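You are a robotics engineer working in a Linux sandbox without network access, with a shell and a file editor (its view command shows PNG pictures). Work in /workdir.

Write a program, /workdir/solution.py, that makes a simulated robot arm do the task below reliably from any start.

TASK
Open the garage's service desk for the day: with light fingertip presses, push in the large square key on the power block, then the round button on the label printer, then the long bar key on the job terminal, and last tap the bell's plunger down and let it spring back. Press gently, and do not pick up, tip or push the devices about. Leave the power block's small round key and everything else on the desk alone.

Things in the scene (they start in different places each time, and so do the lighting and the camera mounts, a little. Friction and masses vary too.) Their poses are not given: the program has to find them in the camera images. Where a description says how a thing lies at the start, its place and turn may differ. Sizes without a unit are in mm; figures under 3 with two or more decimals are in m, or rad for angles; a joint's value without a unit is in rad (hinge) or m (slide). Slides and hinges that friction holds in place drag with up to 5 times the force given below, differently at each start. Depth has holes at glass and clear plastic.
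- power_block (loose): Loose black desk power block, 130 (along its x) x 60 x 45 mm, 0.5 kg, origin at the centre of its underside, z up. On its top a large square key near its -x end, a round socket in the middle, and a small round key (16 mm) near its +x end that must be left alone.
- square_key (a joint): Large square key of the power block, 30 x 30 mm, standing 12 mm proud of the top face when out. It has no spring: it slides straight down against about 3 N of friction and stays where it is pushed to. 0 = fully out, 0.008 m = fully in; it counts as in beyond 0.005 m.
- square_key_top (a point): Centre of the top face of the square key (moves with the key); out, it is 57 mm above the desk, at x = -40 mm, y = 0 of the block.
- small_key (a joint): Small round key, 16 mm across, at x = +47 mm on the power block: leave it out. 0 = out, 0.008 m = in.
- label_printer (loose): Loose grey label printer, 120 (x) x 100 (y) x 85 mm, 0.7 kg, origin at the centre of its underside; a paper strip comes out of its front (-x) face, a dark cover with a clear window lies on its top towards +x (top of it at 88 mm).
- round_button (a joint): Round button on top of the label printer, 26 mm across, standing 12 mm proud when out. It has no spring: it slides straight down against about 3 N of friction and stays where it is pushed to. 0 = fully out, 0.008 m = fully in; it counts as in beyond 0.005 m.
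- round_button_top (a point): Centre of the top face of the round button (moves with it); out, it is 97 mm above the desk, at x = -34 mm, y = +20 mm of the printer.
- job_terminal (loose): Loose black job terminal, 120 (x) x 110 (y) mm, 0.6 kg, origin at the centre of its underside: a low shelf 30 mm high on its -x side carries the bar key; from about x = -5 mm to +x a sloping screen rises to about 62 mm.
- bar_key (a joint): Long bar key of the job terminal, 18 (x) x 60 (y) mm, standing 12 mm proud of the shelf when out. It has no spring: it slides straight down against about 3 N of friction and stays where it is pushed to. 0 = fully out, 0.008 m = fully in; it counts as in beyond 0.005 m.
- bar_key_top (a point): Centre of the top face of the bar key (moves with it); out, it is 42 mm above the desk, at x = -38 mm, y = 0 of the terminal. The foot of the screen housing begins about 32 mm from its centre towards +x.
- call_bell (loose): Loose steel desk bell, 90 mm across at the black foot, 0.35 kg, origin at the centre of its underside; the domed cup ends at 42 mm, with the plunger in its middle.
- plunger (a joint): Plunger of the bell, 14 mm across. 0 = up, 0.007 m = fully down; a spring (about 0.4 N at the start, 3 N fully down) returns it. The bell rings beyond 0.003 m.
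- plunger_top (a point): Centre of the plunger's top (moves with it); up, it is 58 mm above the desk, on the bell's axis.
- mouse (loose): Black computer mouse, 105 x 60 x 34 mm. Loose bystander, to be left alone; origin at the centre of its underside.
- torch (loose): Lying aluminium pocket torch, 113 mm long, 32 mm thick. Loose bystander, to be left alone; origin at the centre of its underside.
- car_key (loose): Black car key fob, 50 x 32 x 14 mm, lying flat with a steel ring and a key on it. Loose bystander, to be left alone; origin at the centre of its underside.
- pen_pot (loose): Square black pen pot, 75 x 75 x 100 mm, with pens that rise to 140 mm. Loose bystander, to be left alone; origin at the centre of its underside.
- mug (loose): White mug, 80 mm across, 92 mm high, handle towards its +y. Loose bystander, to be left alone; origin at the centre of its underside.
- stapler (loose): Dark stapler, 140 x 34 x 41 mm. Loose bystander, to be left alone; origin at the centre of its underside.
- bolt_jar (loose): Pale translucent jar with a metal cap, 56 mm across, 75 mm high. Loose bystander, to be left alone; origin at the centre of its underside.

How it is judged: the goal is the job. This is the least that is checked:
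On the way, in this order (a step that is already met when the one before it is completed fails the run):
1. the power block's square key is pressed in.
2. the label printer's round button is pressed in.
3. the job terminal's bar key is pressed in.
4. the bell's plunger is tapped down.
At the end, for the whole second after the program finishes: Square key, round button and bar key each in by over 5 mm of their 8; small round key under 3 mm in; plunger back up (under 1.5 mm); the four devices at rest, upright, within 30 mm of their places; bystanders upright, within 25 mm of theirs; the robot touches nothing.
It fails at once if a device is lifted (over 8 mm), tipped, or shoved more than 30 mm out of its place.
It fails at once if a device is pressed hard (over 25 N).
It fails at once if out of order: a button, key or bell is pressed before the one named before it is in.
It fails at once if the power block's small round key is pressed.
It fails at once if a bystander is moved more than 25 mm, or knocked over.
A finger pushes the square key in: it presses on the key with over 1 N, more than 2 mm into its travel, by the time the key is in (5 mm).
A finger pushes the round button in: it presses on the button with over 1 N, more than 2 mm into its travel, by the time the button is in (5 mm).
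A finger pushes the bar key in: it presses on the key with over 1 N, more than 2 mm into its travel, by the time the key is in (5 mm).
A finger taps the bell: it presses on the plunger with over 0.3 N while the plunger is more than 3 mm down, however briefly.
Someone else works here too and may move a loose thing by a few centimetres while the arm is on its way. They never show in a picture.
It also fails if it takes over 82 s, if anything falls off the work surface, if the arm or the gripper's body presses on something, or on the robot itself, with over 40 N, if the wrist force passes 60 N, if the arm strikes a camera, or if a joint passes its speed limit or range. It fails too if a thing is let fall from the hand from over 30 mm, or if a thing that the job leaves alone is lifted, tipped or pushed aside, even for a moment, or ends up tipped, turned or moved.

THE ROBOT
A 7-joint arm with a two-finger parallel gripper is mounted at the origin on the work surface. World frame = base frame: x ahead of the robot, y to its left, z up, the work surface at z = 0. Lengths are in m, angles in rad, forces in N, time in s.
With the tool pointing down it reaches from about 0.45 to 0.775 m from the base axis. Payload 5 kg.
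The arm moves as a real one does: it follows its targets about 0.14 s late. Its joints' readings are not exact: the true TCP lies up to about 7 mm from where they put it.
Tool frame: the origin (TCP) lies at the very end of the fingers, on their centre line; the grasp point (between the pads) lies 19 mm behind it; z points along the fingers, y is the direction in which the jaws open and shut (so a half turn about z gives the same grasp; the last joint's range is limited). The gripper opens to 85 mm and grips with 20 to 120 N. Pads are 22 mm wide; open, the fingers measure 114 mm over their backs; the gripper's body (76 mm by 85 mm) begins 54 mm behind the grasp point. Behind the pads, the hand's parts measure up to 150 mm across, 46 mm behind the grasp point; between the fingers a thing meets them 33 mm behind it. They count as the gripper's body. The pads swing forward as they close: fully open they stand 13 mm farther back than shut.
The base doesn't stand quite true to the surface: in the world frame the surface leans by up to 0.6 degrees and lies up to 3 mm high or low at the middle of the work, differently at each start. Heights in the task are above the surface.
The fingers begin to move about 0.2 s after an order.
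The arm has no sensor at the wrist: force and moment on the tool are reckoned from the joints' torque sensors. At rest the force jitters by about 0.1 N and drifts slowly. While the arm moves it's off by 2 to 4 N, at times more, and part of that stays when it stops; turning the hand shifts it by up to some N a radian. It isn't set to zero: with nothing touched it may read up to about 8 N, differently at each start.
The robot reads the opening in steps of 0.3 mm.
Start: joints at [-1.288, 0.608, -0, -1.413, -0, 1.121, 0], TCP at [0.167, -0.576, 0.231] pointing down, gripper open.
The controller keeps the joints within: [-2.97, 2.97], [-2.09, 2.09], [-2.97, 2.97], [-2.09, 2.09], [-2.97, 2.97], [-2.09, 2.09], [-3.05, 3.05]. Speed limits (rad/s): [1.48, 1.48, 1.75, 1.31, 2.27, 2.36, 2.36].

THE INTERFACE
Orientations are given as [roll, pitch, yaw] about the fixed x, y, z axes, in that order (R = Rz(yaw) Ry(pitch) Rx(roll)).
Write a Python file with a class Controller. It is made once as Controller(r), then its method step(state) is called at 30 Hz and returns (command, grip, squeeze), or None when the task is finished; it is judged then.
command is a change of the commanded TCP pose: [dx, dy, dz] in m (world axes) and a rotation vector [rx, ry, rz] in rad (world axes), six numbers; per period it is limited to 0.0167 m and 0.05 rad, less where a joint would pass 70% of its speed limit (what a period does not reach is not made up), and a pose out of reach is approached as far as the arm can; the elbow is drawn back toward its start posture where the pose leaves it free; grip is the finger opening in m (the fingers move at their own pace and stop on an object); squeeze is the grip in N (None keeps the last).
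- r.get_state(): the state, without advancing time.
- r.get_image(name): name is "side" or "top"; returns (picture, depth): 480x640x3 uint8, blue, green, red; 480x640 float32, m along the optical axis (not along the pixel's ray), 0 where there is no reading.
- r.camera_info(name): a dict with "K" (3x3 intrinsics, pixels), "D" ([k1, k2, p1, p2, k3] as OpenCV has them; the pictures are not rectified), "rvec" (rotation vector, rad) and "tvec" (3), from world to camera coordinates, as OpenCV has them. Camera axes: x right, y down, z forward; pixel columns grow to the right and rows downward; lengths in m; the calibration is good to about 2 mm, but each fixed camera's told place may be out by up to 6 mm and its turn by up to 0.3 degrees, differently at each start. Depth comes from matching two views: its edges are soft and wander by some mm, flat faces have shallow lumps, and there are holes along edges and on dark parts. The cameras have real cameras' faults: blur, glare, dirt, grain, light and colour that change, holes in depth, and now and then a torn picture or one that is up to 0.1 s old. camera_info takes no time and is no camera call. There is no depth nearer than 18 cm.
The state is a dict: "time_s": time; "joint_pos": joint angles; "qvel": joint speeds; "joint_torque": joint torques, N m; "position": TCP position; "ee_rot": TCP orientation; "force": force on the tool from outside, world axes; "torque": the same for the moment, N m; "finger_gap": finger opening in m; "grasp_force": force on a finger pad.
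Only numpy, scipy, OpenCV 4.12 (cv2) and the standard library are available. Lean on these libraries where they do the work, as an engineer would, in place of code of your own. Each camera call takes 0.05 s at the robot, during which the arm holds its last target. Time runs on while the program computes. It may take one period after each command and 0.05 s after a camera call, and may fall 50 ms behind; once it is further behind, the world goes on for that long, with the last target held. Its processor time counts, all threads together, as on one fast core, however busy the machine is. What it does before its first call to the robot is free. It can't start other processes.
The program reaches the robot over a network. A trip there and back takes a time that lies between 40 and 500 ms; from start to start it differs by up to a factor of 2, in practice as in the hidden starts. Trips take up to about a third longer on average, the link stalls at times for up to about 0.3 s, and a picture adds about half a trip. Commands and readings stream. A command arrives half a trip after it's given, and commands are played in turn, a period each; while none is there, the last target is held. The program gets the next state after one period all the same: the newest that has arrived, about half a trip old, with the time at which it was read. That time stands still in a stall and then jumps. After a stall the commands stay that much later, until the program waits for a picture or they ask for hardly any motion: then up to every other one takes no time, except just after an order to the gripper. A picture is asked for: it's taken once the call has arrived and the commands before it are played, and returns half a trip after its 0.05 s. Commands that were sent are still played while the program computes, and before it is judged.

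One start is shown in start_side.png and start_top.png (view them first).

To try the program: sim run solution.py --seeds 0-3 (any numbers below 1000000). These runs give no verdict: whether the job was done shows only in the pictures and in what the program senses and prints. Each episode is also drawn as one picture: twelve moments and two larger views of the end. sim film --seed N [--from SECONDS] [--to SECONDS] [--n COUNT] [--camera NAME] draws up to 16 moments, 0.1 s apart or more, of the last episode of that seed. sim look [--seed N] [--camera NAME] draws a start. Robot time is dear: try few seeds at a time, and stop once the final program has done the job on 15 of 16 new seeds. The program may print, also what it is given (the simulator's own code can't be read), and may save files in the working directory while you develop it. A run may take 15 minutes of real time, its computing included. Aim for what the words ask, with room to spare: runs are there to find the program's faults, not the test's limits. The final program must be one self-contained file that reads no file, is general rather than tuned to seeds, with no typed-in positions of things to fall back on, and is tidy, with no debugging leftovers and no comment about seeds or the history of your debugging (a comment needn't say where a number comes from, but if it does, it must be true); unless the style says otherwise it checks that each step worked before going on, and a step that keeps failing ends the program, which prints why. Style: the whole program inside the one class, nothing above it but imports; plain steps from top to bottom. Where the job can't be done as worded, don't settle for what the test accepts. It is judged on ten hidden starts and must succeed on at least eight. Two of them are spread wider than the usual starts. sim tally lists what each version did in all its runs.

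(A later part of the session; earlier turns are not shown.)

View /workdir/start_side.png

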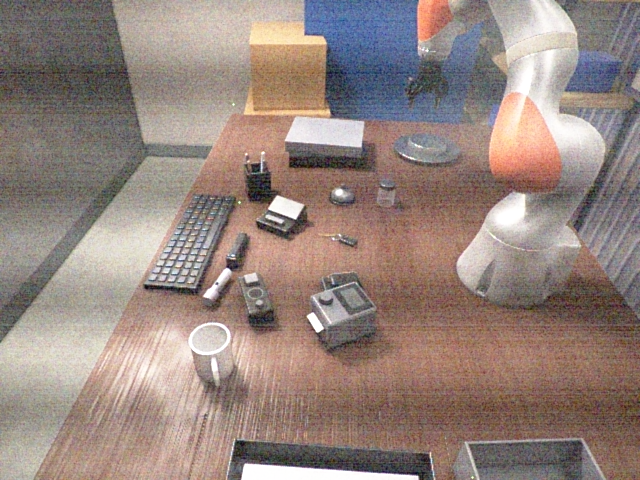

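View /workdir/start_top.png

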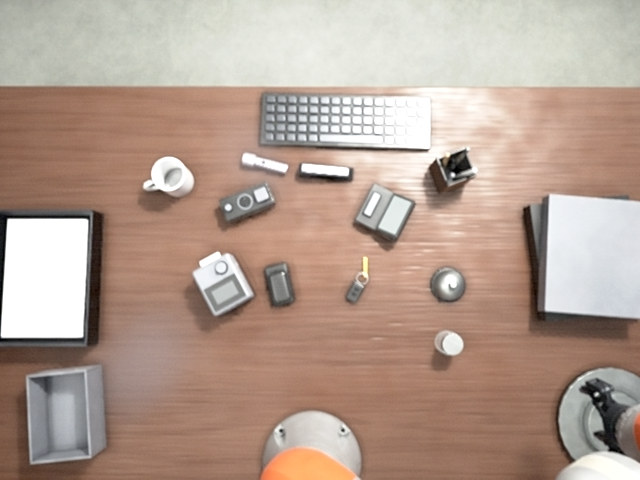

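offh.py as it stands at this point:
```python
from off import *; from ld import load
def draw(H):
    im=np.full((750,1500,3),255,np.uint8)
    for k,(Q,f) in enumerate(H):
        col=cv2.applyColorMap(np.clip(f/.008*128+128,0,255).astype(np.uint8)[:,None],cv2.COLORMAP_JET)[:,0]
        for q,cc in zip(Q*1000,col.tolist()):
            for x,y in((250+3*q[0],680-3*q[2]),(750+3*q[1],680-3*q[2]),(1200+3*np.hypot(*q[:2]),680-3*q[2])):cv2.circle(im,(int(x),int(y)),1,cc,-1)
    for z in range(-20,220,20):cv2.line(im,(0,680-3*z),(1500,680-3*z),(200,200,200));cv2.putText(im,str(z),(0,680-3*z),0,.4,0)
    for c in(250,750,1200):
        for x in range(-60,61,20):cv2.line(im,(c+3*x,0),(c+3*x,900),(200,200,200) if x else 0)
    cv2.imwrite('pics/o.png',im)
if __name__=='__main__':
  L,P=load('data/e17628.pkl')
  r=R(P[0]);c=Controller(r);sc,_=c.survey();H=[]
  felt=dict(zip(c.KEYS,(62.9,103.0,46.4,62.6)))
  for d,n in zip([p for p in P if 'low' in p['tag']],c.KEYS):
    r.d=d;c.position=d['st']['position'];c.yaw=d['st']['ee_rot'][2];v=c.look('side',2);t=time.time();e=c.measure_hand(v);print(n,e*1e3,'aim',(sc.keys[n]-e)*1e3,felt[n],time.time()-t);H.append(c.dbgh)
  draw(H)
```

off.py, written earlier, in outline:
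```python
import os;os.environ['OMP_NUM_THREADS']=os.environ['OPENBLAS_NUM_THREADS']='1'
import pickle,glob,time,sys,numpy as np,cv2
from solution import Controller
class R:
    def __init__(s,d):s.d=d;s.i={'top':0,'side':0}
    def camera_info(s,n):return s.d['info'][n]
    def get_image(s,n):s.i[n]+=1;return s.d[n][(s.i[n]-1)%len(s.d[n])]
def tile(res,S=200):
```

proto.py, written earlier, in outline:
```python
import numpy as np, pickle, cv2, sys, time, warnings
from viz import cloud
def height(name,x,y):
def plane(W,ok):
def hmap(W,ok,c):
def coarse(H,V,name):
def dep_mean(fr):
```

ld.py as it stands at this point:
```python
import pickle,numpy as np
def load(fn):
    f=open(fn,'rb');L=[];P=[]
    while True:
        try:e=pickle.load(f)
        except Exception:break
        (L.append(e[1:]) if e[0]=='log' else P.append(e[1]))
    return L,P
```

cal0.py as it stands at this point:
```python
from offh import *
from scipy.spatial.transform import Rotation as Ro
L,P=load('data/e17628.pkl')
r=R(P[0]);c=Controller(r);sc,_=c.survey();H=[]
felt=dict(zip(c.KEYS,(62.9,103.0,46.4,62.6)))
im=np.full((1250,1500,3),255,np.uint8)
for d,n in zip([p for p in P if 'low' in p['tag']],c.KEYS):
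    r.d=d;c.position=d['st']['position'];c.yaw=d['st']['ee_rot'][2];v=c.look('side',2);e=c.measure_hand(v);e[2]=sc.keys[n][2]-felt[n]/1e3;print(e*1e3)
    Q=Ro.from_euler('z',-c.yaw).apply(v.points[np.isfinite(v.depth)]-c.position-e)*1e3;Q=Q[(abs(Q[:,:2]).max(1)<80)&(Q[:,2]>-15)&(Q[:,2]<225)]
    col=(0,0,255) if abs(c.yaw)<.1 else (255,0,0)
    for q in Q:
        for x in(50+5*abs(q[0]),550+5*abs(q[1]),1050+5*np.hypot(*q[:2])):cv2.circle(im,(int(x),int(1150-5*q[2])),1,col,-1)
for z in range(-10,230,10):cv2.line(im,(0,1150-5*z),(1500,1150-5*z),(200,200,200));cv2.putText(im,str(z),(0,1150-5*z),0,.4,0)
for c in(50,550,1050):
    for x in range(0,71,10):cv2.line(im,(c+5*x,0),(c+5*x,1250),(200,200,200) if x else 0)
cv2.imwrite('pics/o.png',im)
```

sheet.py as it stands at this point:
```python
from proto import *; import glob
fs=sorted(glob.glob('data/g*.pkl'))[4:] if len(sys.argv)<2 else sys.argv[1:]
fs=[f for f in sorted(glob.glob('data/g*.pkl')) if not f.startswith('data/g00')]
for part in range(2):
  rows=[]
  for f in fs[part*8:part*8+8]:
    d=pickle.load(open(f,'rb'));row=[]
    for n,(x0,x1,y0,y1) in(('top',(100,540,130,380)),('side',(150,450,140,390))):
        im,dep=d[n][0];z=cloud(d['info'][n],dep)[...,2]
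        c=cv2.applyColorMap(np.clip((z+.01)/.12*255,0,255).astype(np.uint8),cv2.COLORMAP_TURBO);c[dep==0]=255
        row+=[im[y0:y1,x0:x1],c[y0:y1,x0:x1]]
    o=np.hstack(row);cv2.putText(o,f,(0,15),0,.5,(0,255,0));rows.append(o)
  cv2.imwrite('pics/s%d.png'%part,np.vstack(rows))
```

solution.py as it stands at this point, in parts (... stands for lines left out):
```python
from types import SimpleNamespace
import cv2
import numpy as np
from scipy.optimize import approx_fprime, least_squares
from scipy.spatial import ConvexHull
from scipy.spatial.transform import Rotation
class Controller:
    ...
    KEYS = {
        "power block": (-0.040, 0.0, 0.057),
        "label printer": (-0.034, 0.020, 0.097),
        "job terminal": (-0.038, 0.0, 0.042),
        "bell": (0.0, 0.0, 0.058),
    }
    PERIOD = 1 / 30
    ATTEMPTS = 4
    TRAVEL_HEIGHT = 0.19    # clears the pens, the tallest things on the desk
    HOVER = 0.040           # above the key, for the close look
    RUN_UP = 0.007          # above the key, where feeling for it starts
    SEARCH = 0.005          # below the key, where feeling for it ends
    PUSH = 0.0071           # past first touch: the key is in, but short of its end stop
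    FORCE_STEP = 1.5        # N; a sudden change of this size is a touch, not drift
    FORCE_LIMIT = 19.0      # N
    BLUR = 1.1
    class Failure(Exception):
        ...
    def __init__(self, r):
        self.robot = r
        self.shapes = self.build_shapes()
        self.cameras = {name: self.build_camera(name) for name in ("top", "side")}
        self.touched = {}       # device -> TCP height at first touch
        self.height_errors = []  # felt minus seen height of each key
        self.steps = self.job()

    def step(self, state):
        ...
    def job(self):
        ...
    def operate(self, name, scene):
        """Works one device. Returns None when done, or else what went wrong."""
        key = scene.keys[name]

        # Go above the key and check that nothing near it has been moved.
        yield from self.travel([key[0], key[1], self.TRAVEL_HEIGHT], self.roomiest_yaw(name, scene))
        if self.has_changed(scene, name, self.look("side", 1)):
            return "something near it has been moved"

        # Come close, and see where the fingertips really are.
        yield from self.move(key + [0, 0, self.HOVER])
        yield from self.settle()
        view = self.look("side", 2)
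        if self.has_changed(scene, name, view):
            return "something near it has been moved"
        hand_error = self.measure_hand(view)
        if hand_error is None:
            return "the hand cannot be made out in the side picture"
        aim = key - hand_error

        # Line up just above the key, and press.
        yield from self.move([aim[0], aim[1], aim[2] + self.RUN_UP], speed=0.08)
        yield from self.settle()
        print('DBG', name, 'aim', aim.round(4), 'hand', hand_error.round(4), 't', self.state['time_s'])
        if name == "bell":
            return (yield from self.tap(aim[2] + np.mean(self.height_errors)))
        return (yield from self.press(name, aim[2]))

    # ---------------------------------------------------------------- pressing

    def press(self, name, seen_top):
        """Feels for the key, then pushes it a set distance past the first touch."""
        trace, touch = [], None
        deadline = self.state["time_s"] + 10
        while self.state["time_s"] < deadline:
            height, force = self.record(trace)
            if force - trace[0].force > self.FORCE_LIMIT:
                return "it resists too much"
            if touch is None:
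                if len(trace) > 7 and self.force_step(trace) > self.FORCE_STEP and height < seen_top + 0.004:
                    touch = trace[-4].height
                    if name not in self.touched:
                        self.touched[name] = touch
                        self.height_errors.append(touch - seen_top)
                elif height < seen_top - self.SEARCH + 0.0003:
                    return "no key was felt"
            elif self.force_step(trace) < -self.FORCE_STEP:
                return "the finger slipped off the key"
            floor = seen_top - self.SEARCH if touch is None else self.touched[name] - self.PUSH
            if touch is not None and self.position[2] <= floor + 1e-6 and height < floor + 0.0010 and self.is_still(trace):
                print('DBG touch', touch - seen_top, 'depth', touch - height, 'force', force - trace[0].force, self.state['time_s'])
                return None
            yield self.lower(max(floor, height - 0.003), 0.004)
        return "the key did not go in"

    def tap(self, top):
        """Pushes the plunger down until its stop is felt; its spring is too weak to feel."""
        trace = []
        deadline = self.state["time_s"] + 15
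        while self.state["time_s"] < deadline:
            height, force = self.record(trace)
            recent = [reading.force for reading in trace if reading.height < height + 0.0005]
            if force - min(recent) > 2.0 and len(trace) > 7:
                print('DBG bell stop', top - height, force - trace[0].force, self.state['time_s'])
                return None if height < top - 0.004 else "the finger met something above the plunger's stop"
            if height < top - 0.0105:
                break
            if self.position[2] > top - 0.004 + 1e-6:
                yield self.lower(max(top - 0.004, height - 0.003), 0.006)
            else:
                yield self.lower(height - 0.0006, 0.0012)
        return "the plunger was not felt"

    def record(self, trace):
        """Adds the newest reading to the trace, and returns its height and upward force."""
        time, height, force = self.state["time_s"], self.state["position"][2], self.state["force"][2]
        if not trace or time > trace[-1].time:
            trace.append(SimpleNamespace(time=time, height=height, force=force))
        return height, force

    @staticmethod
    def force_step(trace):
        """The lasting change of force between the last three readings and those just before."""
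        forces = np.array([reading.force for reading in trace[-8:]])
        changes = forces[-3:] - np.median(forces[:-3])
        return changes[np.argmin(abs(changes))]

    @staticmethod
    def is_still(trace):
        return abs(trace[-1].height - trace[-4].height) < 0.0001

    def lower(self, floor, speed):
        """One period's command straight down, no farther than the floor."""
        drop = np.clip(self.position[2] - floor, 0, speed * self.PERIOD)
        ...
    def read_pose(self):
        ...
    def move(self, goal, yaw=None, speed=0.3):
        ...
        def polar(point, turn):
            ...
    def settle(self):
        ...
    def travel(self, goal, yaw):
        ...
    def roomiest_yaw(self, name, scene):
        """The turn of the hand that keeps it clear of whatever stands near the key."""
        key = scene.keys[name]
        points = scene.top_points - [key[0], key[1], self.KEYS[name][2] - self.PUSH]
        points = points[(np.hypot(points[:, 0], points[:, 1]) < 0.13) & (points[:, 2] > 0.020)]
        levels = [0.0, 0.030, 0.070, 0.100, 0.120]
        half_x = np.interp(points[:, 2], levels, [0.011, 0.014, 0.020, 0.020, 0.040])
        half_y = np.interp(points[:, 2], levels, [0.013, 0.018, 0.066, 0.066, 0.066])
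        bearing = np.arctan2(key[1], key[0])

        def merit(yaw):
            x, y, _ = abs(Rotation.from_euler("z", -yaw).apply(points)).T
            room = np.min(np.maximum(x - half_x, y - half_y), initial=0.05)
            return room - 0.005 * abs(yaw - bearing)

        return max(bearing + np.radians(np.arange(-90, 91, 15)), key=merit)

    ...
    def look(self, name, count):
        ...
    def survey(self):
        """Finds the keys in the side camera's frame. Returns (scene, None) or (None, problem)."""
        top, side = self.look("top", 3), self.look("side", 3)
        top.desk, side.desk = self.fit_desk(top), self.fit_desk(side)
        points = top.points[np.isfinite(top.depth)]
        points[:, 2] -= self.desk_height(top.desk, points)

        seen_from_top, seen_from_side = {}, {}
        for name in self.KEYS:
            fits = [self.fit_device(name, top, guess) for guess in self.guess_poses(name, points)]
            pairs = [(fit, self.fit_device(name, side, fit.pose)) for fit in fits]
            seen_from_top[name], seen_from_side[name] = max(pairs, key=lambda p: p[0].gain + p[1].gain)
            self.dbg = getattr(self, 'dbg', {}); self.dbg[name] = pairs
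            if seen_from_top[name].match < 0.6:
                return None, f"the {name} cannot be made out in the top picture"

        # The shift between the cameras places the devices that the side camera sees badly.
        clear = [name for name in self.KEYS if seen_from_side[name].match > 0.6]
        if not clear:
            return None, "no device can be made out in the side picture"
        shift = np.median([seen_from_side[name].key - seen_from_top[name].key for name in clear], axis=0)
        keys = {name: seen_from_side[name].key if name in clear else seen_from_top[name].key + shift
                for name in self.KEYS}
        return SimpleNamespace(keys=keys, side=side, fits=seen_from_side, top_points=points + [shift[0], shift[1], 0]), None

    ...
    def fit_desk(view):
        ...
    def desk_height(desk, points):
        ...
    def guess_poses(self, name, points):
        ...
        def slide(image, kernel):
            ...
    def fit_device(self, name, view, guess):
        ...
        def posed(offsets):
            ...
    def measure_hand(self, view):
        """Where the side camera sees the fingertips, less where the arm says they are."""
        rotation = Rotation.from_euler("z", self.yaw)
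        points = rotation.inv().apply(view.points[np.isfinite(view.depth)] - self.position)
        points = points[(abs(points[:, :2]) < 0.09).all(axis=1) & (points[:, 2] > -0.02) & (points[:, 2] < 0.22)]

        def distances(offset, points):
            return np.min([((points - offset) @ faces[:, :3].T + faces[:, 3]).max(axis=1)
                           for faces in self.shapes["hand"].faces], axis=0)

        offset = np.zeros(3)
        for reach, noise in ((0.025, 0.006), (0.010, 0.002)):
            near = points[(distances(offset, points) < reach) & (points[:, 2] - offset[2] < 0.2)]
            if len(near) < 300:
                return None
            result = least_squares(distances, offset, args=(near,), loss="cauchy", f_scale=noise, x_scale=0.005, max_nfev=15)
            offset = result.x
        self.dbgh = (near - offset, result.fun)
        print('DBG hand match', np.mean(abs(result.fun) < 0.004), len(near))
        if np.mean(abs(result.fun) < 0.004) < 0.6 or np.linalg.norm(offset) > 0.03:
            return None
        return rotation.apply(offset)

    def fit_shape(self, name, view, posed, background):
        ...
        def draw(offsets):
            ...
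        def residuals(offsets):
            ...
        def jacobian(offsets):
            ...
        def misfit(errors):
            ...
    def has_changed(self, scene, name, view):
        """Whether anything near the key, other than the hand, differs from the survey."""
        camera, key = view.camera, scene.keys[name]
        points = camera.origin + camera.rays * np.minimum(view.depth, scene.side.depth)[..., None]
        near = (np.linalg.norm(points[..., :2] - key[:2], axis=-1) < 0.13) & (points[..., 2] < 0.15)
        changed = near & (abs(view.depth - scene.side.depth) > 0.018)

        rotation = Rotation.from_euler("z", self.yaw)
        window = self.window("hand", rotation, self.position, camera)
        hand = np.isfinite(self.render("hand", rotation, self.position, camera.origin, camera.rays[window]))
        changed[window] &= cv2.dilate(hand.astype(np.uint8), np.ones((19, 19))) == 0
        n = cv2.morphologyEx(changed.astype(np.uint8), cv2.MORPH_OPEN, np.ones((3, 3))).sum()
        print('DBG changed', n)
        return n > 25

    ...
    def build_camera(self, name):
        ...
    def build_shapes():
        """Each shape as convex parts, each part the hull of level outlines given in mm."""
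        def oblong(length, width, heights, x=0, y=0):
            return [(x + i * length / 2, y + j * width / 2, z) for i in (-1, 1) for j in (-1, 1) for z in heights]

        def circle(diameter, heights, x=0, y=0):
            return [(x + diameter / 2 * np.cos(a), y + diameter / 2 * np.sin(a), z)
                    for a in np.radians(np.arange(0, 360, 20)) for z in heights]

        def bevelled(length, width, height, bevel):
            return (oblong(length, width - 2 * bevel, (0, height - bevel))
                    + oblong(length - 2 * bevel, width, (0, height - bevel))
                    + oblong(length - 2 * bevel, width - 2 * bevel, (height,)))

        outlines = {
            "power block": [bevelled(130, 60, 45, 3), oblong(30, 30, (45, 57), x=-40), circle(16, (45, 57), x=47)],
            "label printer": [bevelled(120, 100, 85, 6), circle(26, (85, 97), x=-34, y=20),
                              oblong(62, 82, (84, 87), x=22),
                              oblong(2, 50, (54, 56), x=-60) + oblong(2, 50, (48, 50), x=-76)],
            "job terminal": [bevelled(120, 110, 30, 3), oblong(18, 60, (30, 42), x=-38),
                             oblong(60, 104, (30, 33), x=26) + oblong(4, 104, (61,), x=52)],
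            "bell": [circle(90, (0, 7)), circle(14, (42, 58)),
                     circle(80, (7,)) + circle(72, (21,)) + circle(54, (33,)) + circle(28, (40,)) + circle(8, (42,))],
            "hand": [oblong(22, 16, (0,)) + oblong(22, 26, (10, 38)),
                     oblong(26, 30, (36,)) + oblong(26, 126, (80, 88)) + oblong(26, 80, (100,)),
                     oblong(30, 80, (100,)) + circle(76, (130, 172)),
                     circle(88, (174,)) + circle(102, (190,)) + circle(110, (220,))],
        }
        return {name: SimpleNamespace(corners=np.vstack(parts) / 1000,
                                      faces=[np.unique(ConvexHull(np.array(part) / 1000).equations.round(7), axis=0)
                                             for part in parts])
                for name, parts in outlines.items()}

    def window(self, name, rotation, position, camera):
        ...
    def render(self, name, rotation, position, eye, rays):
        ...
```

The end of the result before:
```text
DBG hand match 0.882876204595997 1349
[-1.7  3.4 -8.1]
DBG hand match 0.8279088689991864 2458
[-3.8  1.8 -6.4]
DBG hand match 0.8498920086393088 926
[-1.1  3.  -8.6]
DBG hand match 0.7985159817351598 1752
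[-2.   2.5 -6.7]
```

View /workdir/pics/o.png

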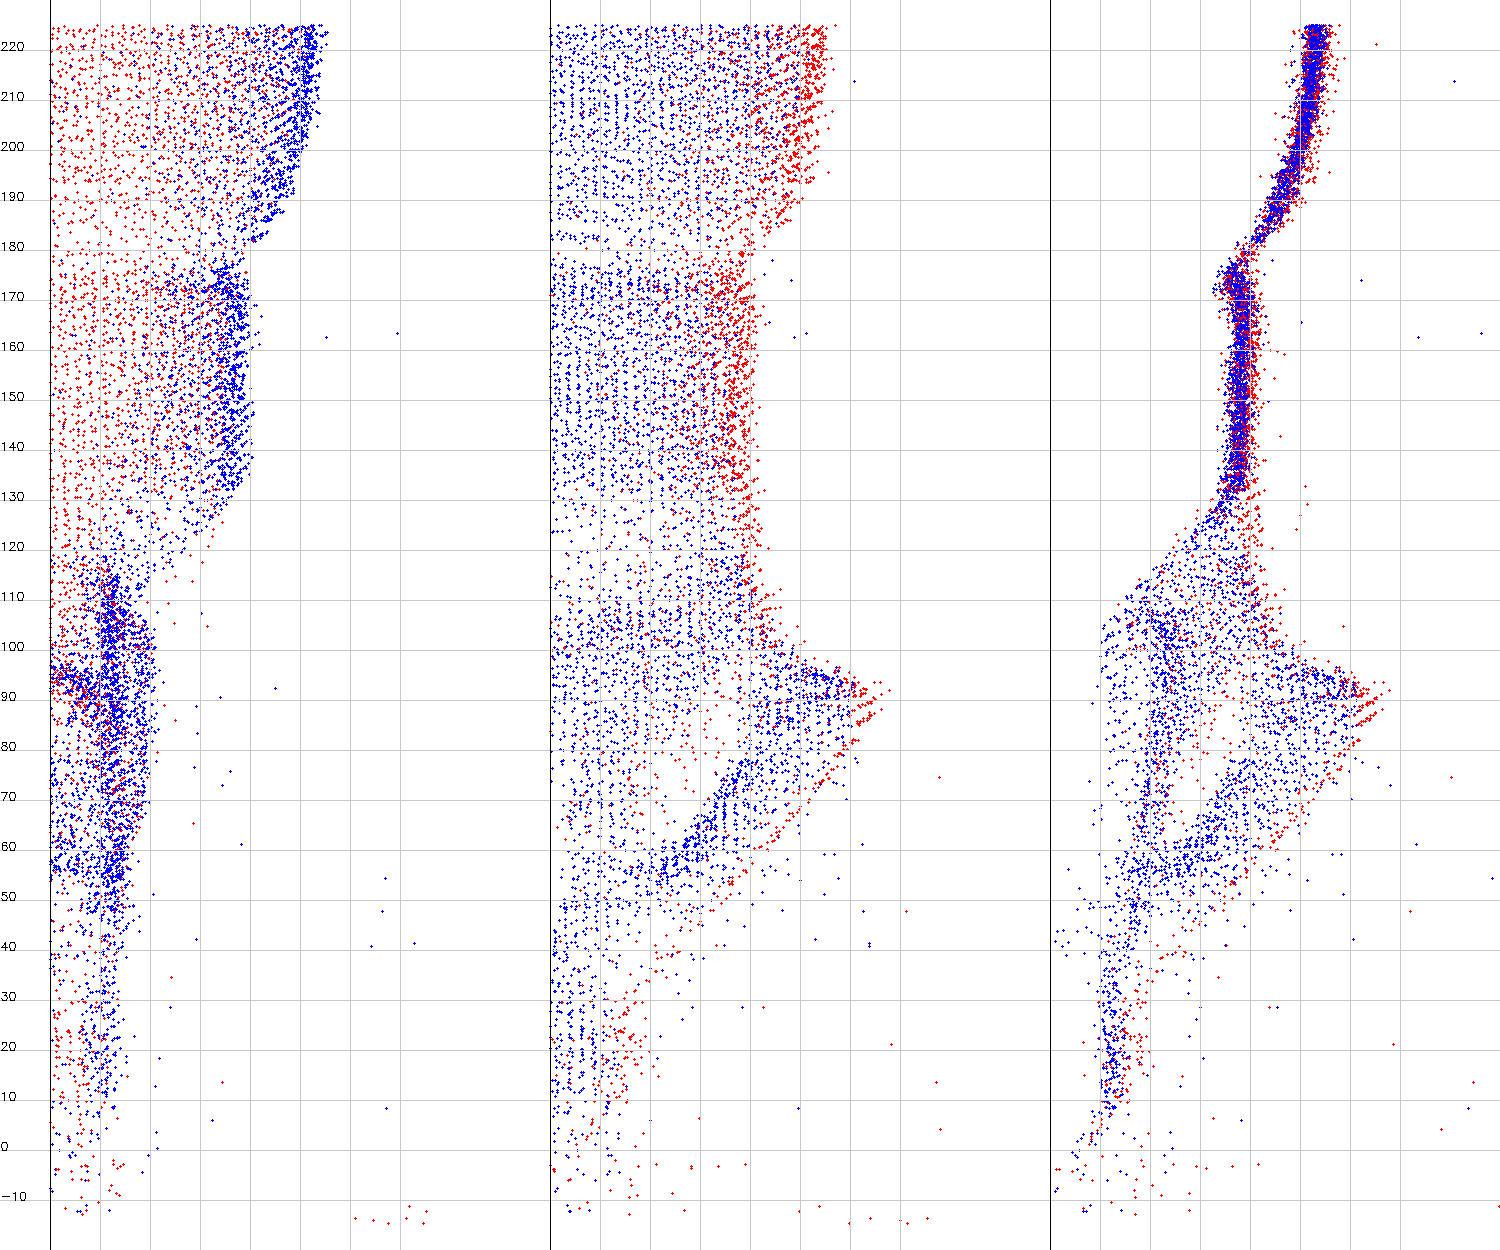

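```bash
cd /workdir; python3 - <<'E'
s=open('solution.py').read()
a=s.index('            "hand": [');b=s.index('        }\n        return {name: SimpleNamespace(corners')
s=s[:a]+'''            "hand": [oblong(22, 14, (-2,)) + oblong(22, 26, (10,)) + oblong(22, 32, (50,)),
                     oblong(25, 36, (35,)) + oblong(25, 86, (58,)) + oblong(22, 130, (90,)) + oblong(24, 88, (103,)),
                     oblong(38, 36, (60, 108)), oblong(26, 82, (90, 140)),
                     oblong(30, 30, (110,)) + circle(76, (133, 190)),
                     circle(76, (178,)) + circle(94, (190,)) + circle(104, (205,)) + circle(109, (240,))],
'''+s[b:]
s=s.replace("points[:, 2] < 0.22)]","points[:, 2] < 0.24)]").replace("offset[2] < 0.2)]","offset[2] < 0.22)]")
open('solution.py','w').write(s)
E
python3 offh.py
cat > mkdev.py <<'E'
s=open('solution.py').read()
open('dev.py','w').write(s+'''

import pickle
Base=Controller
class Spy:
    def __init__(s,r,c):s.r=r;s.c=c
    def camera_info(s,n):return s.r.camera_info(n)
    def get_image(s,n):
        im=s.r.get_image(n);c=s.c;c.rec('img',n,im,c.position.copy(),c.yaw,c.state['time_s']);return im
class Controller(Base):
    def rec(s,*a):pickle.dump(a,s.f);s.f.flush()
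    def __init__(s,r):
        s.f=open('data/r%d.pkl'%(abs(r.camera_info('top')['tvec'][0])*1e6),'wb');print(s.f.name);s.tag=''
        s.rec('info',{n:r.camera_info(n) for n in('top','side')});super().__init__(Spy(r,s))
    def step(s,st):
        o=super().step(st);s.rec('st',s.tag,st,s.position.copy());return o
    def survey(s):
        o=super().survey()
        if o[0]:print('  survey %.1f'%s.state['time_s'],{k[:7]:(v*1e3).round().tolist() for k,v in o[0].keys.items()});s.rec('keys',o[0].keys)
        return o
    def measure_hand(s,v):
        o=super().measure_hand(v);s.rec('hand',v.depth.astype('f4'),s.position.copy(),s.yaw,o);return o
    def watch(s,g,name,top):
        s.tag=name;f0=s.state['force'][2];t0=s.state['time_s'];o=yield from g;s.tag='';z=s.state['position'][2];t=s.touched.get(name,np.nan)
        print('  %-13s t %.1f-%.1f felt-seen %.1f depth %.1f below seen %.1f F %.1f'%(name,t0,s.state['time_s'],(t-top)*1e3,(t-z)*1e3,(top-z)*1e3,s.state['force'][2]-f0),o);s.rec('press',name,top,t,z);return o
    def press(s,name,top):return s.watch(super().press(name,top),name,top)
    def tap(s,top):return s.watch(super().tap(top),'bell',top)
''')
E
python3 mkdev.py; sim run dev.py --seeds 1-3
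```

```text
DBG hand match 0.968125 1600
power block [-1.2  4.  -8. ] aim [676.7  58.5  62.7] 62.9 0.06987142562866211
DBG hand match 0.909292854498334 2701
label printer [-3.5  1.5 -7.7] aim [478.7 194.7 104.4] 103.0 0.11176538467407227
DBG hand match 0.9154411764705882 1088
job terminal [-0.4  3.9 -9.4] aim [ 622.2 -227.3   47.2] 46.4 0.04904341697692871
DBG hand match 0.8905759162303665 1910
bell [-2.1  1.9 -8.7] aim [514.2  -8.7  64.6] 62.6 0.12156200408935547
seed 1: ran (43.0 s, 1.74 s of it while the program computed)
  peaks (forces smoothed over 0.04 s; joint_speed as a share of its limit): {'wrist_N': 12.4, 'joint_speed': 0.47}
  printed:
    data/r4612.pkl
      survey 0.1 {'power b': [448.0, 437.0, 55.0], 'label p': [583.0, -61.0, 94.0], 'job ter': [537.0, 207.0, 40.0], 'bell': [556.0, -380.0, 56.0]}
    DBG changed 0
    DBG changed 0
    DBG hand match 0.9303822937625754 2485
    DBG power block aim [0.4527 0.4362 0.0617] hand [-0.0044  0.0006 -0.0064] t 9.0583
    DBG touch -0.0016725712449568442 depth 0.006971922463045149 force 4.685412711744115 13.2917
      power block   t 9.1-13.3 felt-seen -1.7 depth 7.0 below seen 8.6 F 4.7 None
    DBG changed 0
    DBG changed 0
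    DBG hand match 0.9425939050318922 1411
    DBG label printer aim [ 0.5832 -0.0634  0.0995] hand [-0.0006  0.0025 -0.0052] t 17.8167
    DBG touch -0.00034564427796321406 depth 0.006763979760875463 force 12.13785174413119 21.7833
      label printer t 17.8-21.8 felt-seen -0.3 depth 6.8 below seen 7.1 F 12.1 None
    DBG changed 0
    DBG changed 0
    DBG hand match 0.963125 1600
    DBG job terminal aim [0.5394 0.2048 0.0446] hand [-0.0022  0.0017 -0.0051] t 25.5333
    DBG touch -0.00043874944963672585 depth 0.006803126683942437 force 11.448056157201806 29.6
      job terminal  t 25.5-29.6 felt-seen -0.4 depth 6.8 below seen 7.2 F 11.4 None
    DBG changed 0
    DBG changed 0
    DBG hand match 0.7938718662952646 1077
    DBG bell aim [ 0.5528 -0.3828  0.0629] hand [ 0.0035  0.003  -0.0069] t 34.6083
    DBG bell stop 0.008455030341073609 4.228361111958311 40.7417
      bell          t 34.6-40.7 felt-seen nan depth nan below seen 8.5 F 4.2 None
    The service desk is open.
seed 2: ran (42.95 s, 1.7 s of it while the program computed)
  peaks (forces smoothed over 0.04 s; joint_speed as a share of its limit): {'wrist_N': 12.25, 'joint_speed': 0.57}
  printed:
    data/r29355.pkl
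      survey 0.0 {'power b': [657.0, 199.0, 58.0], 'label p': [613.0, 51.0, 97.0], 'job ter': [576.0, -278.0, 39.0], 'bell': [544.0, 326.0, 60.0]}
    DBG changed 0
    DBG changed 0
    DBG hand match 0.9604141291108405 1642
    DBG power block aim [0.6528 0.1885 0.0618] hand [ 0.0046  0.0105 -0.0036] t 8.6583
    DBG touch -0.0007080158924188118 depth 0.006654269589213967 force 12.178792989315543 12.7583
      power block   t 8.7-12.8 felt-seen -0.7 depth 6.7 below seen 7.4 F 12.2 None
    DBG changed 0
    DBG changed 0
    DBG hand match 0.9557093425605536 1445
    DBG label printer aim [0.6075 0.0401 0.1014] hand [ 0.0056  0.0107 -0.0047] t 16.2167
    DBG touch -0.0017080697813226797 depth 0.006779305573372918 force 5.92595465483531 20.6083
      label printer t 16.2-20.6 felt-seen -1.7 depth 6.8 below seen 8.5 F 5.9 None
    DBG changed 0
    DBG changed 0
    DBG hand match 0.922854387656702 1037
    DBG job terminal aim [ 0.5667 -0.2904  0.0422] hand [ 0.0093  0.0128 -0.0036] t 24.5167
    DBG touch 0.0008088511775470805 depth 0.006991813362627122 force 3.6426127861256843 28.3167
      job terminal  t 24.5-28.3 felt-seen 0.8 depth 7.0 below seen 6.2 F 3.6 None
    DBG changed 0
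    DBG changed 0
    DBG hand match 0.9627363737486095 1798
    DBG bell aim [0.54   0.3167 0.065 ] hand [ 0.0037  0.0089 -0.0055] t 33.85
    DBG bell stop 0.00922781549293613 3.566093195484167 40.675
      bell          t 33.9-40.7 felt-seen nan depth nan below seen 9.2 F 3.6 None
    The service desk is open.
seed 3: ran (41.9 s, 1.88 s of it while the program computed)
  peaks (forces smoothed over 0.04 s; joint_speed as a share of its limit): {'wrist_N': 12.28, 'joint_speed': 0.51}
  printed:
    data/r7899.pkl
      survey 0.0 {'power b': [560.0, 248.0, 58.0], 'label p': [507.0, -143.0, 99.0], 'job ter': [462.0, -377.0, 44.0], 'bell': [375.0, 305.0, 57.0]}
    DBG changed 0
    DBG changed 0
    DBG hand match 0.9563365282215123 1878
    DBG power block aim [0.5634 0.2431 0.0592] hand [-0.0032  0.0053 -0.001 ] t 8.225
    DBG touch -0.0008958947556372901 depth 0.006730147792122873 force 10.515673241006345 12.325
      power block   t 8.2-12.3 felt-seen -0.9 depth 6.7 below seen 7.6 F 10.5 None
    DBG changed 0
    DBG changed 0
    DBG hand match 0.9024561403508772 1425
    DBG label printer aim [ 0.5079 -0.1482  0.0972] hand [-0.0008  0.0057  0.0016] t 16.8583
    DBG touch -0.0008011466964914088 depth 0.006815767497601294 force 13.497291402900188 20.8667
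      label printer t 16.9-20.9 felt-seen -0.8 depth 6.8 below seen 7.6 F 13.5 None
    DBG changed 0
    DBG changed 0
    DBG hand match 0.7939739413680782 1228
    DBG job terminal aim [ 0.4592 -0.3818  0.0424] hand [0.0031 0.0046 0.0017] t 24.45
    DBG touch -0.0018912598988999677 depth 0.006966388627995507 force 4.731133728654797 28.7583
      job terminal  t 24.4-28.8 felt-seen -1.9 depth 7.0 below seen 8.9 F 4.7 None
    DBG changed 0
    DBG changed 0
    DBG hand match 0.9227549467275494 2628
    DBG bell aim [0.379  0.3013 0.0579] hand [-0.0043  0.0034 -0.0008] t 34.3917
    DBG bell stop 0.006883885576869753 5.428221973409996 39.3167
      bell          t 34.4-39.3 felt-seen nan depth nan below seen 6.9 F 5.4 None
    The service desk is open.
seed 1 drawn, picture: /workdir/pics/film_25_1.png
seed 2 drawn, picture: /workdir/pics/film_25_2.png
seed 3 drawn, picture: /workdir/pics/film_25_3.png
3 run
```

```bash
cd /workdir; cat > an.py <<'E'
from off import *; from proto import proj
def load(fn):
    f=open(fn,'rb');L=[]
    while True:
        try:L.append(pickle.load(f))
        except Exception:return L
def traces(L):
    out=[];prev=''
    for e in L:
        if e[0]!='st':continue
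        if e[1] and e[1]!=prev:out.append((e[1],[]))
        if e[1]:out[-1][1].append((e[2]['time_s'],e[2]['position'][2]*1e3,*e[2]['force'],e[3][2]*1e3))
        prev=e[1]
    return [(n,np.array(t)) for n,t in out]
if __name__=='__main__':
  rows=[]
  for fn in sys.argv[1:]:
    L=load(fn);row=[]
    for n,T in traces(L)[-4:]:
        im=np.full((220,375,3),255,np.uint8);x=(T[0,1]-T[:,1])*20+5
        for y in range(-2,17,2):cv2.line(im,(0,190-12*y),(375,190-12*y),(225,225,225) if y else (150,150,150))
        for k in range(0,19,2):cv2.line(im,(5+20*k,0),(5+20*k,220),(225,225,225))
        for j,c in((2,(0,200,200)),(3,(200,200,0)),(4,(0,0,255))):cv2.polylines(im,[np.c_[x,190-12*(T[:,j]-T[0,j])].astype(np.int32)],False,c,1,cv2.LINE_AA)
        cv2.putText(im,fn[5:]+' '+n,(5,12),0,.4,0);row.append(im)
    rows.append(np.hstack(row+[np.zeros_like(im)]*(4-len(row))))
  cv2.imwrite('pics/o.png',np.vstack(rows))
E
python3 an.py data/r*.pkl; sim film --seed 3 --from 33.5 --to 41 --n 6 --camera side
```

View /workdir/pics/o.png

View /workdir/pics/film_25_3.png

```text
picture: /workdir/pics/part_0_3.png
```

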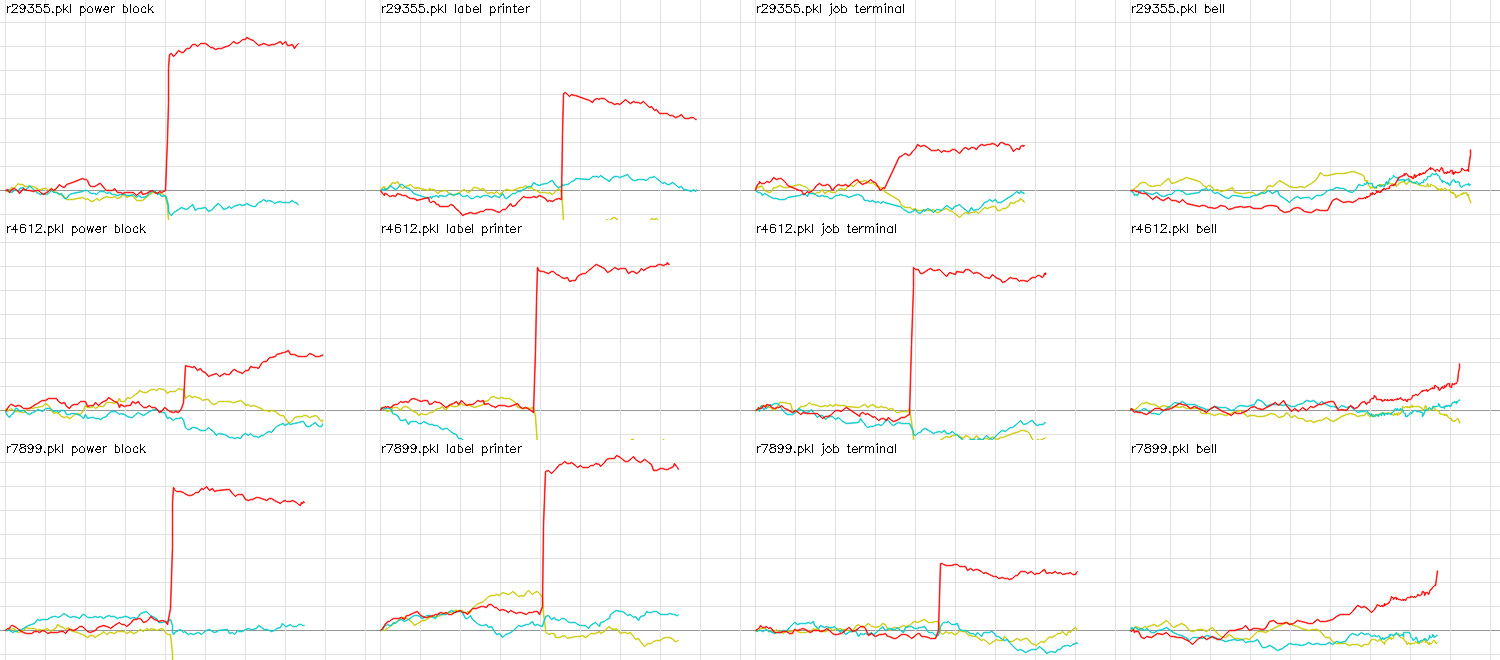

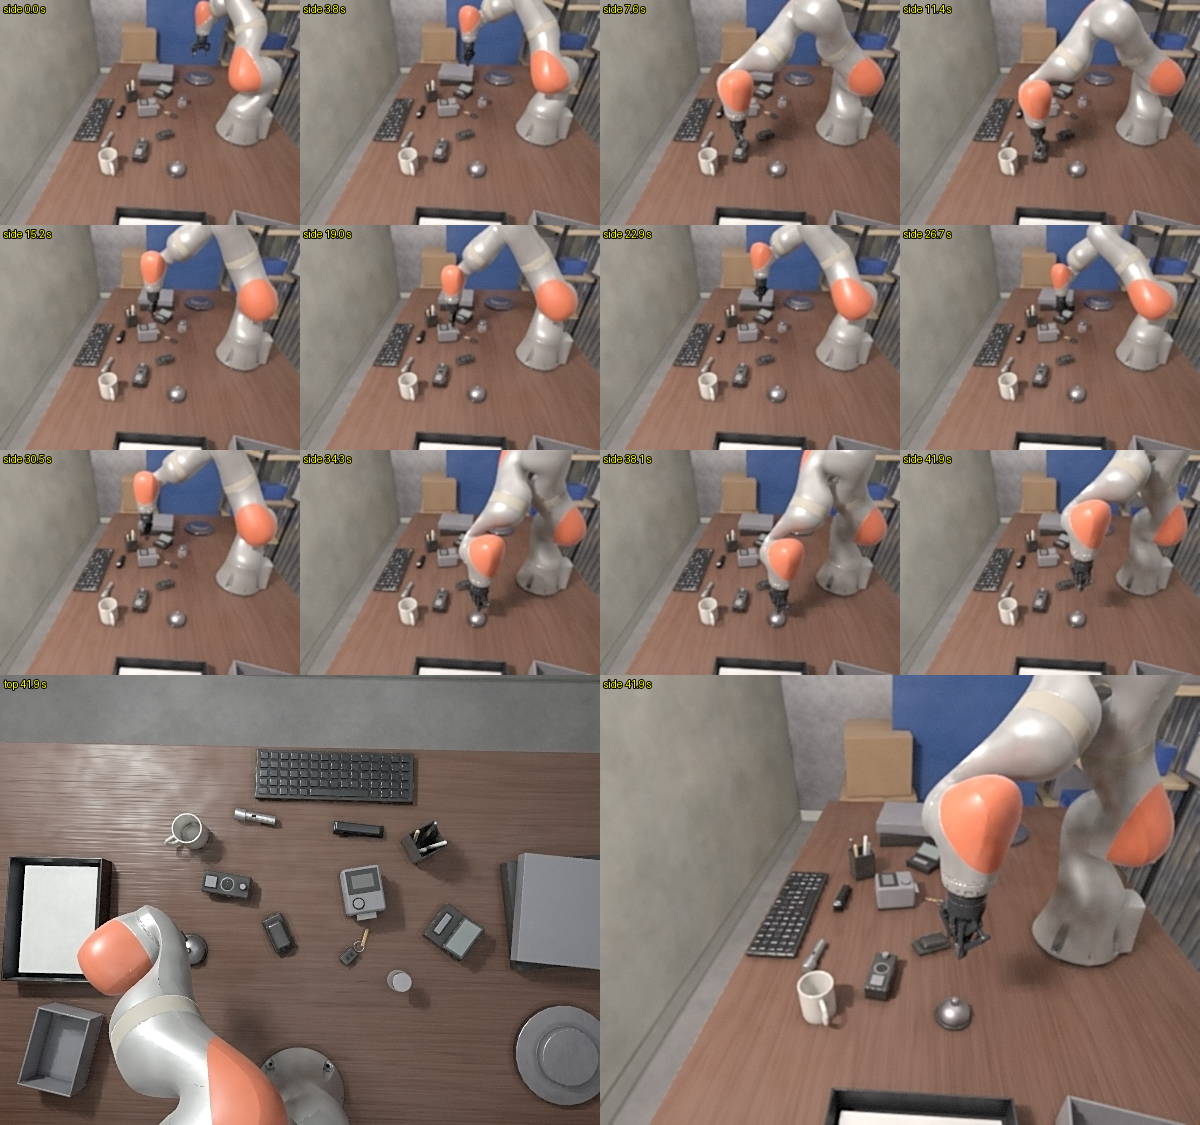

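```bash
cd /workdir; python3 - <<'E'
s=open('solution.py').read()
a=s.index('    def press(self');b=s.index('    def record(self')
s=s[:a]+'''    def press(self, name, seen_top):
        """Feels for the key, then pushes it a set distance past the first touch."""
        trace, touch = [], None
        floor = seen_top - self.SEARCH
        fresh = name not in self.touched
        deadline = self.state["time_s"] + 10
        while self.state["time_s"] < deadline:
            height, force = self.record(trace)
            step = self.force_step(trace)
            if force - trace[0].force > self.FORCE_LIMIT:
                return "it resists too much"
            if step < -self.FORCE_STEP and touch is not None:
                return "the finger slipped off the key"
            if step > self.FORCE_STEP:
                # The touch lies between two readings, which a stall of the link can set far apart.
                felt = trace[-4].height - min((trace[-4].height - trace[-3].height) / 2, 0.0006)
                # Of two separate touches, the one nearer to what the camera saw is the key.
                if touch is None or abs(felt - seen_top) < abs(touch - seen_top) - 0.001:
                    touch = felt
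                    if fresh:
                        self.touched[name] = SimpleNamespace(height=touch, error=touch - seen_top)
                    floor = self.touched[name].height - self.PUSH
            if height < floor + 0.001 and self.is_still(trace):
                return "no key was felt" if touch is None else None
            yield self.lower(max(floor, height - 0.003), 0.004)
        return "the key did not go in"

    def tap(self, seen_top):
        """Lowers the plunger until its stop is just felt; the spring alone is too weak to feel."""
        top = seen_top + np.mean([touch.error for touch in self.touched.values()])
        trace = []
        deadline = self.state["time_s"] + 15
        while self.state["time_s"] < deadline:
            height, force = self.record(trace)
            if force - min(reading.force for reading in trace if reading.height < height + 0.0005) > 2.0:
                return None if height < top - 0.003 else "the finger met something other than the plunger"
            if height < top - 0.012:
                break
            if self.position[2] > top - 0.003:
                yield self.lower(height - 0.0025, 0.006)
            else:
                yield self.lower(height - 0.0006, 0.0012)
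        return "the plunger was not felt"

'''+s[b:]
s=s.replace('''        forces = np.array([reading.force for reading in trace[-8:]])
''','''        if len(trace) < 8:
            return 0.0
        forces = np.array([reading.force for reading in trace[-8:]])
''')
s=s.replace("return abs(trace[-1].height - trace[-4].height) < 0.0001","return len(trace) >= 4 and abs(trace[-1].height - trace[-4].height) < 0.0001")
s=s.replace("self.tap(aim[2] + np.mean(self.height_errors))","self.tap(aim[2])")
s=s.replace('''        self.touched = {}       # device -> TCP height at first touch
        self.height_errors = []  # felt minus seen height of each key
''','''        self.touched = {}       # per device: the height at which its key was felt, and that less the seen one
        self.headings = {}      # per device: its yaw in the last survey
''')
a=s.index('        seen_from_top, seen_from_side = {}, {}');b=s.index('    @staticmethod\n    def fit_desk')
s=s[:a]+'''        above, beside = {}, {}
        for name in self.KEYS:
            guesses = self.guess_poses(name, points)
            if name in self.touched:    # with its key pushed in, a device's ends can look alike
                guesses = [max(guesses, key=lambda guess: np.cos(guess[2] - self.headings[name]))]
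            fits = [self.fit_device(name, top, guess) for guess in guesses]
            pairs = [(fit, self.fit_device(name, side, fit.pose)) for fit in fits]
            above[name], beside[name] = max(pairs, key=lambda pair: pair[0].gain + pair[1].gain)
            self.dbg = getattr(self, 'dbg', {}); self.dbg[name] = pairs
            if above[name].match < 0.7:
                return None, f"the {name} cannot be made out in the top picture"
            self.headings[name] = above[name].pose[2]

        # The shift between the two cameras also places the devices that are hidden from the side.
        shifts = {name: fit.key - above[name].key for name, fit in beside.items() if fit.match > 0.75}
        if not shifts:
            return None, "no device can be made out in the side picture"
        shift = np.median(list(shifts.values()), axis=0)
        clear = {name: beside[name] for name in shifts if np.linalg.norm(shifts[name] - shift) < 0.006}
        keys = {}
        for name in self.KEYS:
            keys[name] = above[name].key + shift
            if name in clear:
                keys[name] = (keys[name] + clear[name].key) / 2
        return SimpleNamespace(keys=keys, clear=clear, side=side, relief=points + [*shift[:2], 0]), None

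'''+s[b:]
s=s.replace("scene.top_points","scene.relief")
s=s.replace('''        camera, key = view.camera, scene.keys[name]
''','''        camera, key = view.camera, scene.keys[name]
        if name in scene.clear:
            view.desk = scene.side.desk
            fit = self.fit_device(name, view, scene.clear[name].pose)
            self.dbgc = (np.linalg.norm(fit.key - scene.clear[name].key), fit.match)
            if np.linalg.norm(fit.key - scene.clear[name].key) > 0.005:
                print('DBG moved', self.dbgc)
                return True

''')
s=s.replace("        print('DBG changed', n)\n","        self.dbgn = n\n")
s='\n'.join(l for l in s.split('\n') if "DBG hand match" not in l and "print('DBG', name" not in l)
s=s.replace("self.dbgh = (near - offset, result.fun)","self.dbgh = (near - offset, result.fun)")
open('solution.py','w').write(s)
s=open('mkdev.py').read()
s=s.replace("t=s.touched.get(name,np.nan)","t=s.touched[name].height if name in s.touched else np.nan")
s=s.replace("s.position.copy(),s.yaw,o);return o","s.position.copy(),s.yaw,o);s.note+=' hand %s m%.2f n%d'%(None if o is None else (o*1e3).round(1),np.mean(abs(s.dbgh[1])<.004),len(s.dbgh[1]));return o\n    note=''\n    def has_changed(s,*a):\n        s.dbgc=(np.nan,np.nan);s.dbgn=-1;o=super().has_changed(*a);s.note+=' [%.1f %.2f %d]'%(s.dbgc[0]*1e3,s.dbgc[1],s.dbgn)\n        if o:print('  t',s.state['time_s'],s.note);s.note=''\n        return o")
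s=s.replace("f0),o);","f0),o,s.note);s.note='';").replace("o[0].keys.items()})","o[0].keys.items()},'hidden',set(s.KEYS)-set(o[0].clear))")
open('mkdev.py','w').write(s)
E
cat > syn.py <<'E'
from off import *
from scipy.spatial.transform import Rotation as Ro
from types import SimpleNamespace as NS
def one(f):
    d=pickle.load(open(f,'rb'));r=R(d);c=Controller(r);sc,p=c.survey();out=[]
    cam=sc.side.camera;nrm=np.array([-sc.side.desk[0],-sc.side.desk[1],1]);bare=(sc.side.desk[2]-cam.origin@nrm)/(cam.rays@nrm)
    for n,fit in sc.clear.items():
        c.position=np.r_[sc.keys[n][:2],.19];c.yaw=0;v0=c.look('side',1)
        def dr(dx):
            p=np.r_[fit.pose[:2]+dx,c.desk_height(sc.side.desk,fit.pose)];return c.render(n,Ro.from_euler('z',fit.pose[2]),p,cam.origin,cam.rays[100:450,100:500])
        a=dr(np.zeros(2));B=lambda x:cv2.GaussianBlur(np.minimum(x,bare[100:450,100:500]),(0,0),1.1)
        for m in(0,.01,.02,.04):
            for ang in np.radians([0,90,180,270,45] if m else [0]):
                b=dr(m*np.array([np.cos(ang),np.sin(ang)]));dep=v0.depth.copy();w=dep[100:450,100:500];occ=w<B(a)-.02;w+=np.where(occ,0,B(b)-B(a))
                out.append((n,m,c.has_changed(sc,n,NS(camera=cam,depth=dep))))
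    return out
if __name__=='__main__':
    import io,contextlib
    from multiprocessing import Pool
    o=sum(Pool(4).map(one,sorted(glob.glob('data/g*.pkl'))),[])
    for n in Controller.KEYS:print(n,[(m,round(np.mean([e[2] for e in o if e[:2]==(n,m)]).item(),2)) for m in(0,.01,.02,.04)])
E
python3 syn.py | grep -v DBG; python3 mkdev.py; sim run dev.py --seeds 5-9
```

```text



power block [(0, 0.0), (0.01, 1.0), (0.02, 1.0), (0.04, 1.0)]
label printer [(0, 0.0), (0.01, 1.0), (0.02, 1.0), (0.04, 1.0)]
job terminal [(0, 0.0), (0.01, 1.0), (0.02, 1.0), (0.04, 1.0)]
bell [(0, 0.0), (0.01, 1.0), (0.02, 1.0), (0.04, 1.0)]
seed 5: ran (47.83 s, 3.27 s of it while the program computed)
  peaks (forces smoothed over 0.04 s; joint_speed as a share of its limit): {'wrist_N': 12.14, 'joint_speed': 0.46}
  printed:
    data/r10384.pkl
      survey 0.1 {'power b': [502.0, -224.0, 51.0], 'label p': [538.0, -18.0, 93.0], 'job ter': [490.0, 326.0, 41.0], 'bell': [553.0, -122.0, 53.0]} hidden {'bell'}
      power block   t 6.8-10.6 felt-seen 0.6 depth 6.8 below seen 6.3 F 10.7 None  [0.1 0.95 0] [0.2 0.97 0] hand [ 2.4 -0.1 -5.5] m0.90 n1219
      label printer t 14.4-18.1 felt-seen 0.8 depth 6.8 below seen 6.1 F 11.4 None  [0.1 0.95 0] [1.8 0.94 0] hand [ 0.1  0.8 -5.1] m0.93 n1435
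      job terminal  t 22.2-26.1 felt-seen -0.0 depth 7.0 below seen 7.0 F 3.5 None  [0.0 0.99 0] [0.1 0.99 0] hand [-4.  -0.2 -5.5] m0.93 n2057
      t 28.675  [nan nan 37]
    bell: something near it has been moved
      survey 31.9 {'power b': [503.0, -224.0, 51.0], 'label p': [539.0, -18.0, 93.0], 'job ter': [490.0, 326.0, 41.0], 'bell': [554.0, -122.0, 53.0]} hidden {'bell'}
      bell          t 39.0-45.5 felt-seen nan depth nan below seen 8.0 F 6.0 None  [nan nan 0] [nan nan 0] hand [ 1.4  0.1 -6.6] m0.93 n1282
    The service desk is open.
seed 6: ran (41.8 s, 1.92 s of it while the program computed)
  peaks (forces smoothed over 0.04 s; joint_speed as a share of its limit): {'wrist_N': 12.24, 'joint_speed': 0.5}
  printed:
    data/r31601.pkl
      survey 0.0 {'power b': [704.0, -31.0, 62.0], 'label p': [590.0, 192.0, 102.0], 'job ter': [442.0, -241.0, 48.0], 'bell': [509.0, 263.0, 63.0]} hidden set()
      power block   t 7.5-11.7 felt-seen -0.8 depth 6.7 below seen 7.5 F 12.0 None  [0.0 0.90 0] [0.4 0.92 0] hand [-1.   8.5 -0.3] m0.94 n1432
      label printer t 15.8-20.0 felt-seen -1.1 depth 6.9 below seen 7.9 F 8.9 None  [0.7 0.97 0] [0.1 0.97 0] hand [-2.8  7.8 -1.2] m0.93 n1888
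      job terminal  t 24.8-28.7 felt-seen -0.1 depth 7.0 below seen 7.1 F 7.1 None  [2.5 0.90 0] [1.2 0.85 0] hand [1.2 7.6 1.2] m0.89 n1227
      bell          t 33.7-39.5 felt-seen nan depth nan below seen 8.2 F 3.4 None  [1.0 0.98 0] [0.1 0.98 0] hand [-4.3  6.9 -1.2] m0.94 n2335
    The service desk is open.
seed 7: ran (39.81 s, 1.97 s of it while the program computed)
  peaks (forces smoothed over 0.04 s; joint_speed as a share of its limit): {'wrist_N': 12.57, 'joint_speed': 0.67}
  printed:
    data/r12985.pkl
      survey 0.0 {'power b': [651.0, -174.0, 57.0], 'label p': [717.0, 35.0, 99.0], 'job ter': [448.0, 220.0, 43.0], 'bell': [407.0, -310.0, 55.0]} hidden set()
      power block   t 7.2-10.9 felt-seen 0.4 depth 6.7 below seen 6.2 F 11.6 None  [0.2 0.96 0] [0.0 0.96 0] hand [ 4.7  4.2 -3.2] m0.89 n1324
      label printer t 14.9-18.9 felt-seen -0.3 depth 6.6 below seen 6.9 F 12.4 None  [0.6 0.96 0] [0.2 0.96 0] hand [ 2.2  4.9 -4.3] m0.96 n1674
      job terminal  t 23.4-27.5 felt-seen -0.9 depth 6.9 below seen 7.8 F 8.8 None  [0.6 0.95 0] [0.6 0.94 0] hand [-2.   1.8 -4.4] m0.91 n2203
      bell          t 32.4-37.3 felt-seen nan depth nan below seen 6.4 F 4.9 None  [1.8 0.96 0] [0.0 0.97 0] hand [ 5.5  0.5 -2.6] m0.91 n1272
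    The service desk is open.
seed 8: ran (42.78 s, 1.86 s of it while the program computed)
  peaks (forces smoothed over 0.04 s; joint_speed as a share of its limit): {'wrist_N': 12.47, 'joint_speed': 0.47}
  printed:
    data/r42268.pkl
      survey 0.0 {'power b': [589.0, -22.0, 59.0], 'label p': [612.0, 72.0, 99.0], 'job ter': [497.0, -358.0, 45.0], 'bell': [551.0, 398.0, 59.0]} hidden {'power block'}
      power block   t 7.3-11.3 felt-seen -0.0 depth 6.9 below seen 6.9 F 9.8 None  [nan nan 0] [nan nan 0] hand [-2.4 -2.3 -0.1] m0.93 n1410
      label printer t 15.0-18.8 felt-seen 0.8 depth 6.7 below seen 5.9 F 12.0 None  [0.6 0.96 0] [0.0 0.97 0] hand [-3.4 -1.8  0.5] m0.96 n1534
      job terminal  t 23.4-27.4 felt-seen -0.0 depth 6.8 below seen 6.9 F 10.7 None  [0.7 0.92 0] [0.5 0.90 0] hand [-0.7 -1.6  0.4] m0.87 n928
      bell          t 33.0-40.5 felt-seen nan depth nan below seen 9.3 F 5.7 None  [1.3 1.00 0] [0.5 1.00 0] hand [-6.5 -3.4 -3.3] m0.94 n2162
    The service desk is open.
seed 9: ran (40.12 s, 1.95 s of it while the program computed)
  peaks (forces smoothed over 0.04 s; joint_speed as a share of its limit): {'wrist_N': 7.73, 'joint_speed': 0.6}
  printed:
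    data/r243.pkl
      survey 0.0 {'power b': [511.0, 343.0, 46.0], 'label p': [596.0, 181.0, 86.0], 'job ter': [430.0, -286.0, 33.0], 'bell': [527.0, -64.0, 48.0]} hidden set()
      power block   t 8.7-12.3 felt-seen 0.7 depth 6.9 below seen 6.3 F 5.7 None  [0.4 0.99 0] [0.3 0.97 0] hand [ -2.4   5.1 -11.2] m0.93 n2170
      label printer t 15.8-19.7 felt-seen -0.0 depth 7.0 below seen 7.0 F 6.5 None  [0.3 0.97 0] [0.6 0.96 0] hand [  0.6   5.5 -12.3] m0.96 n1761
      job terminal  t 24.4-28.3 felt-seen 0.1 depth 7.1 below seen 6.9 F 8.4 None  [0.8 0.94 0] [0.6 0.96 0] hand [  6.2   3.7 -12.3] m0.88 n1030
      bell          t 32.0-37.8 felt-seen nan depth nan below seen 7.4 F 6.2 None  [0.0 0.97 0] [0.5 0.96 0] hand [  3.8   5.2 -12.4] m0.95 n1288
    The service desk is open.
seed 5 drawn, picture: /workdir/pics/film_30_5.png
seed 6 drawn, picture: /workdir/pics/film_30_6.png
seed 7 drawn, picture: /workdir/pics/film_30_7.png
seed 8 drawn, picture: /workdir/pics/film_30_8.png
seed 9 drawn, picture: /workdir/pics/film_30_9.png
5 run
```

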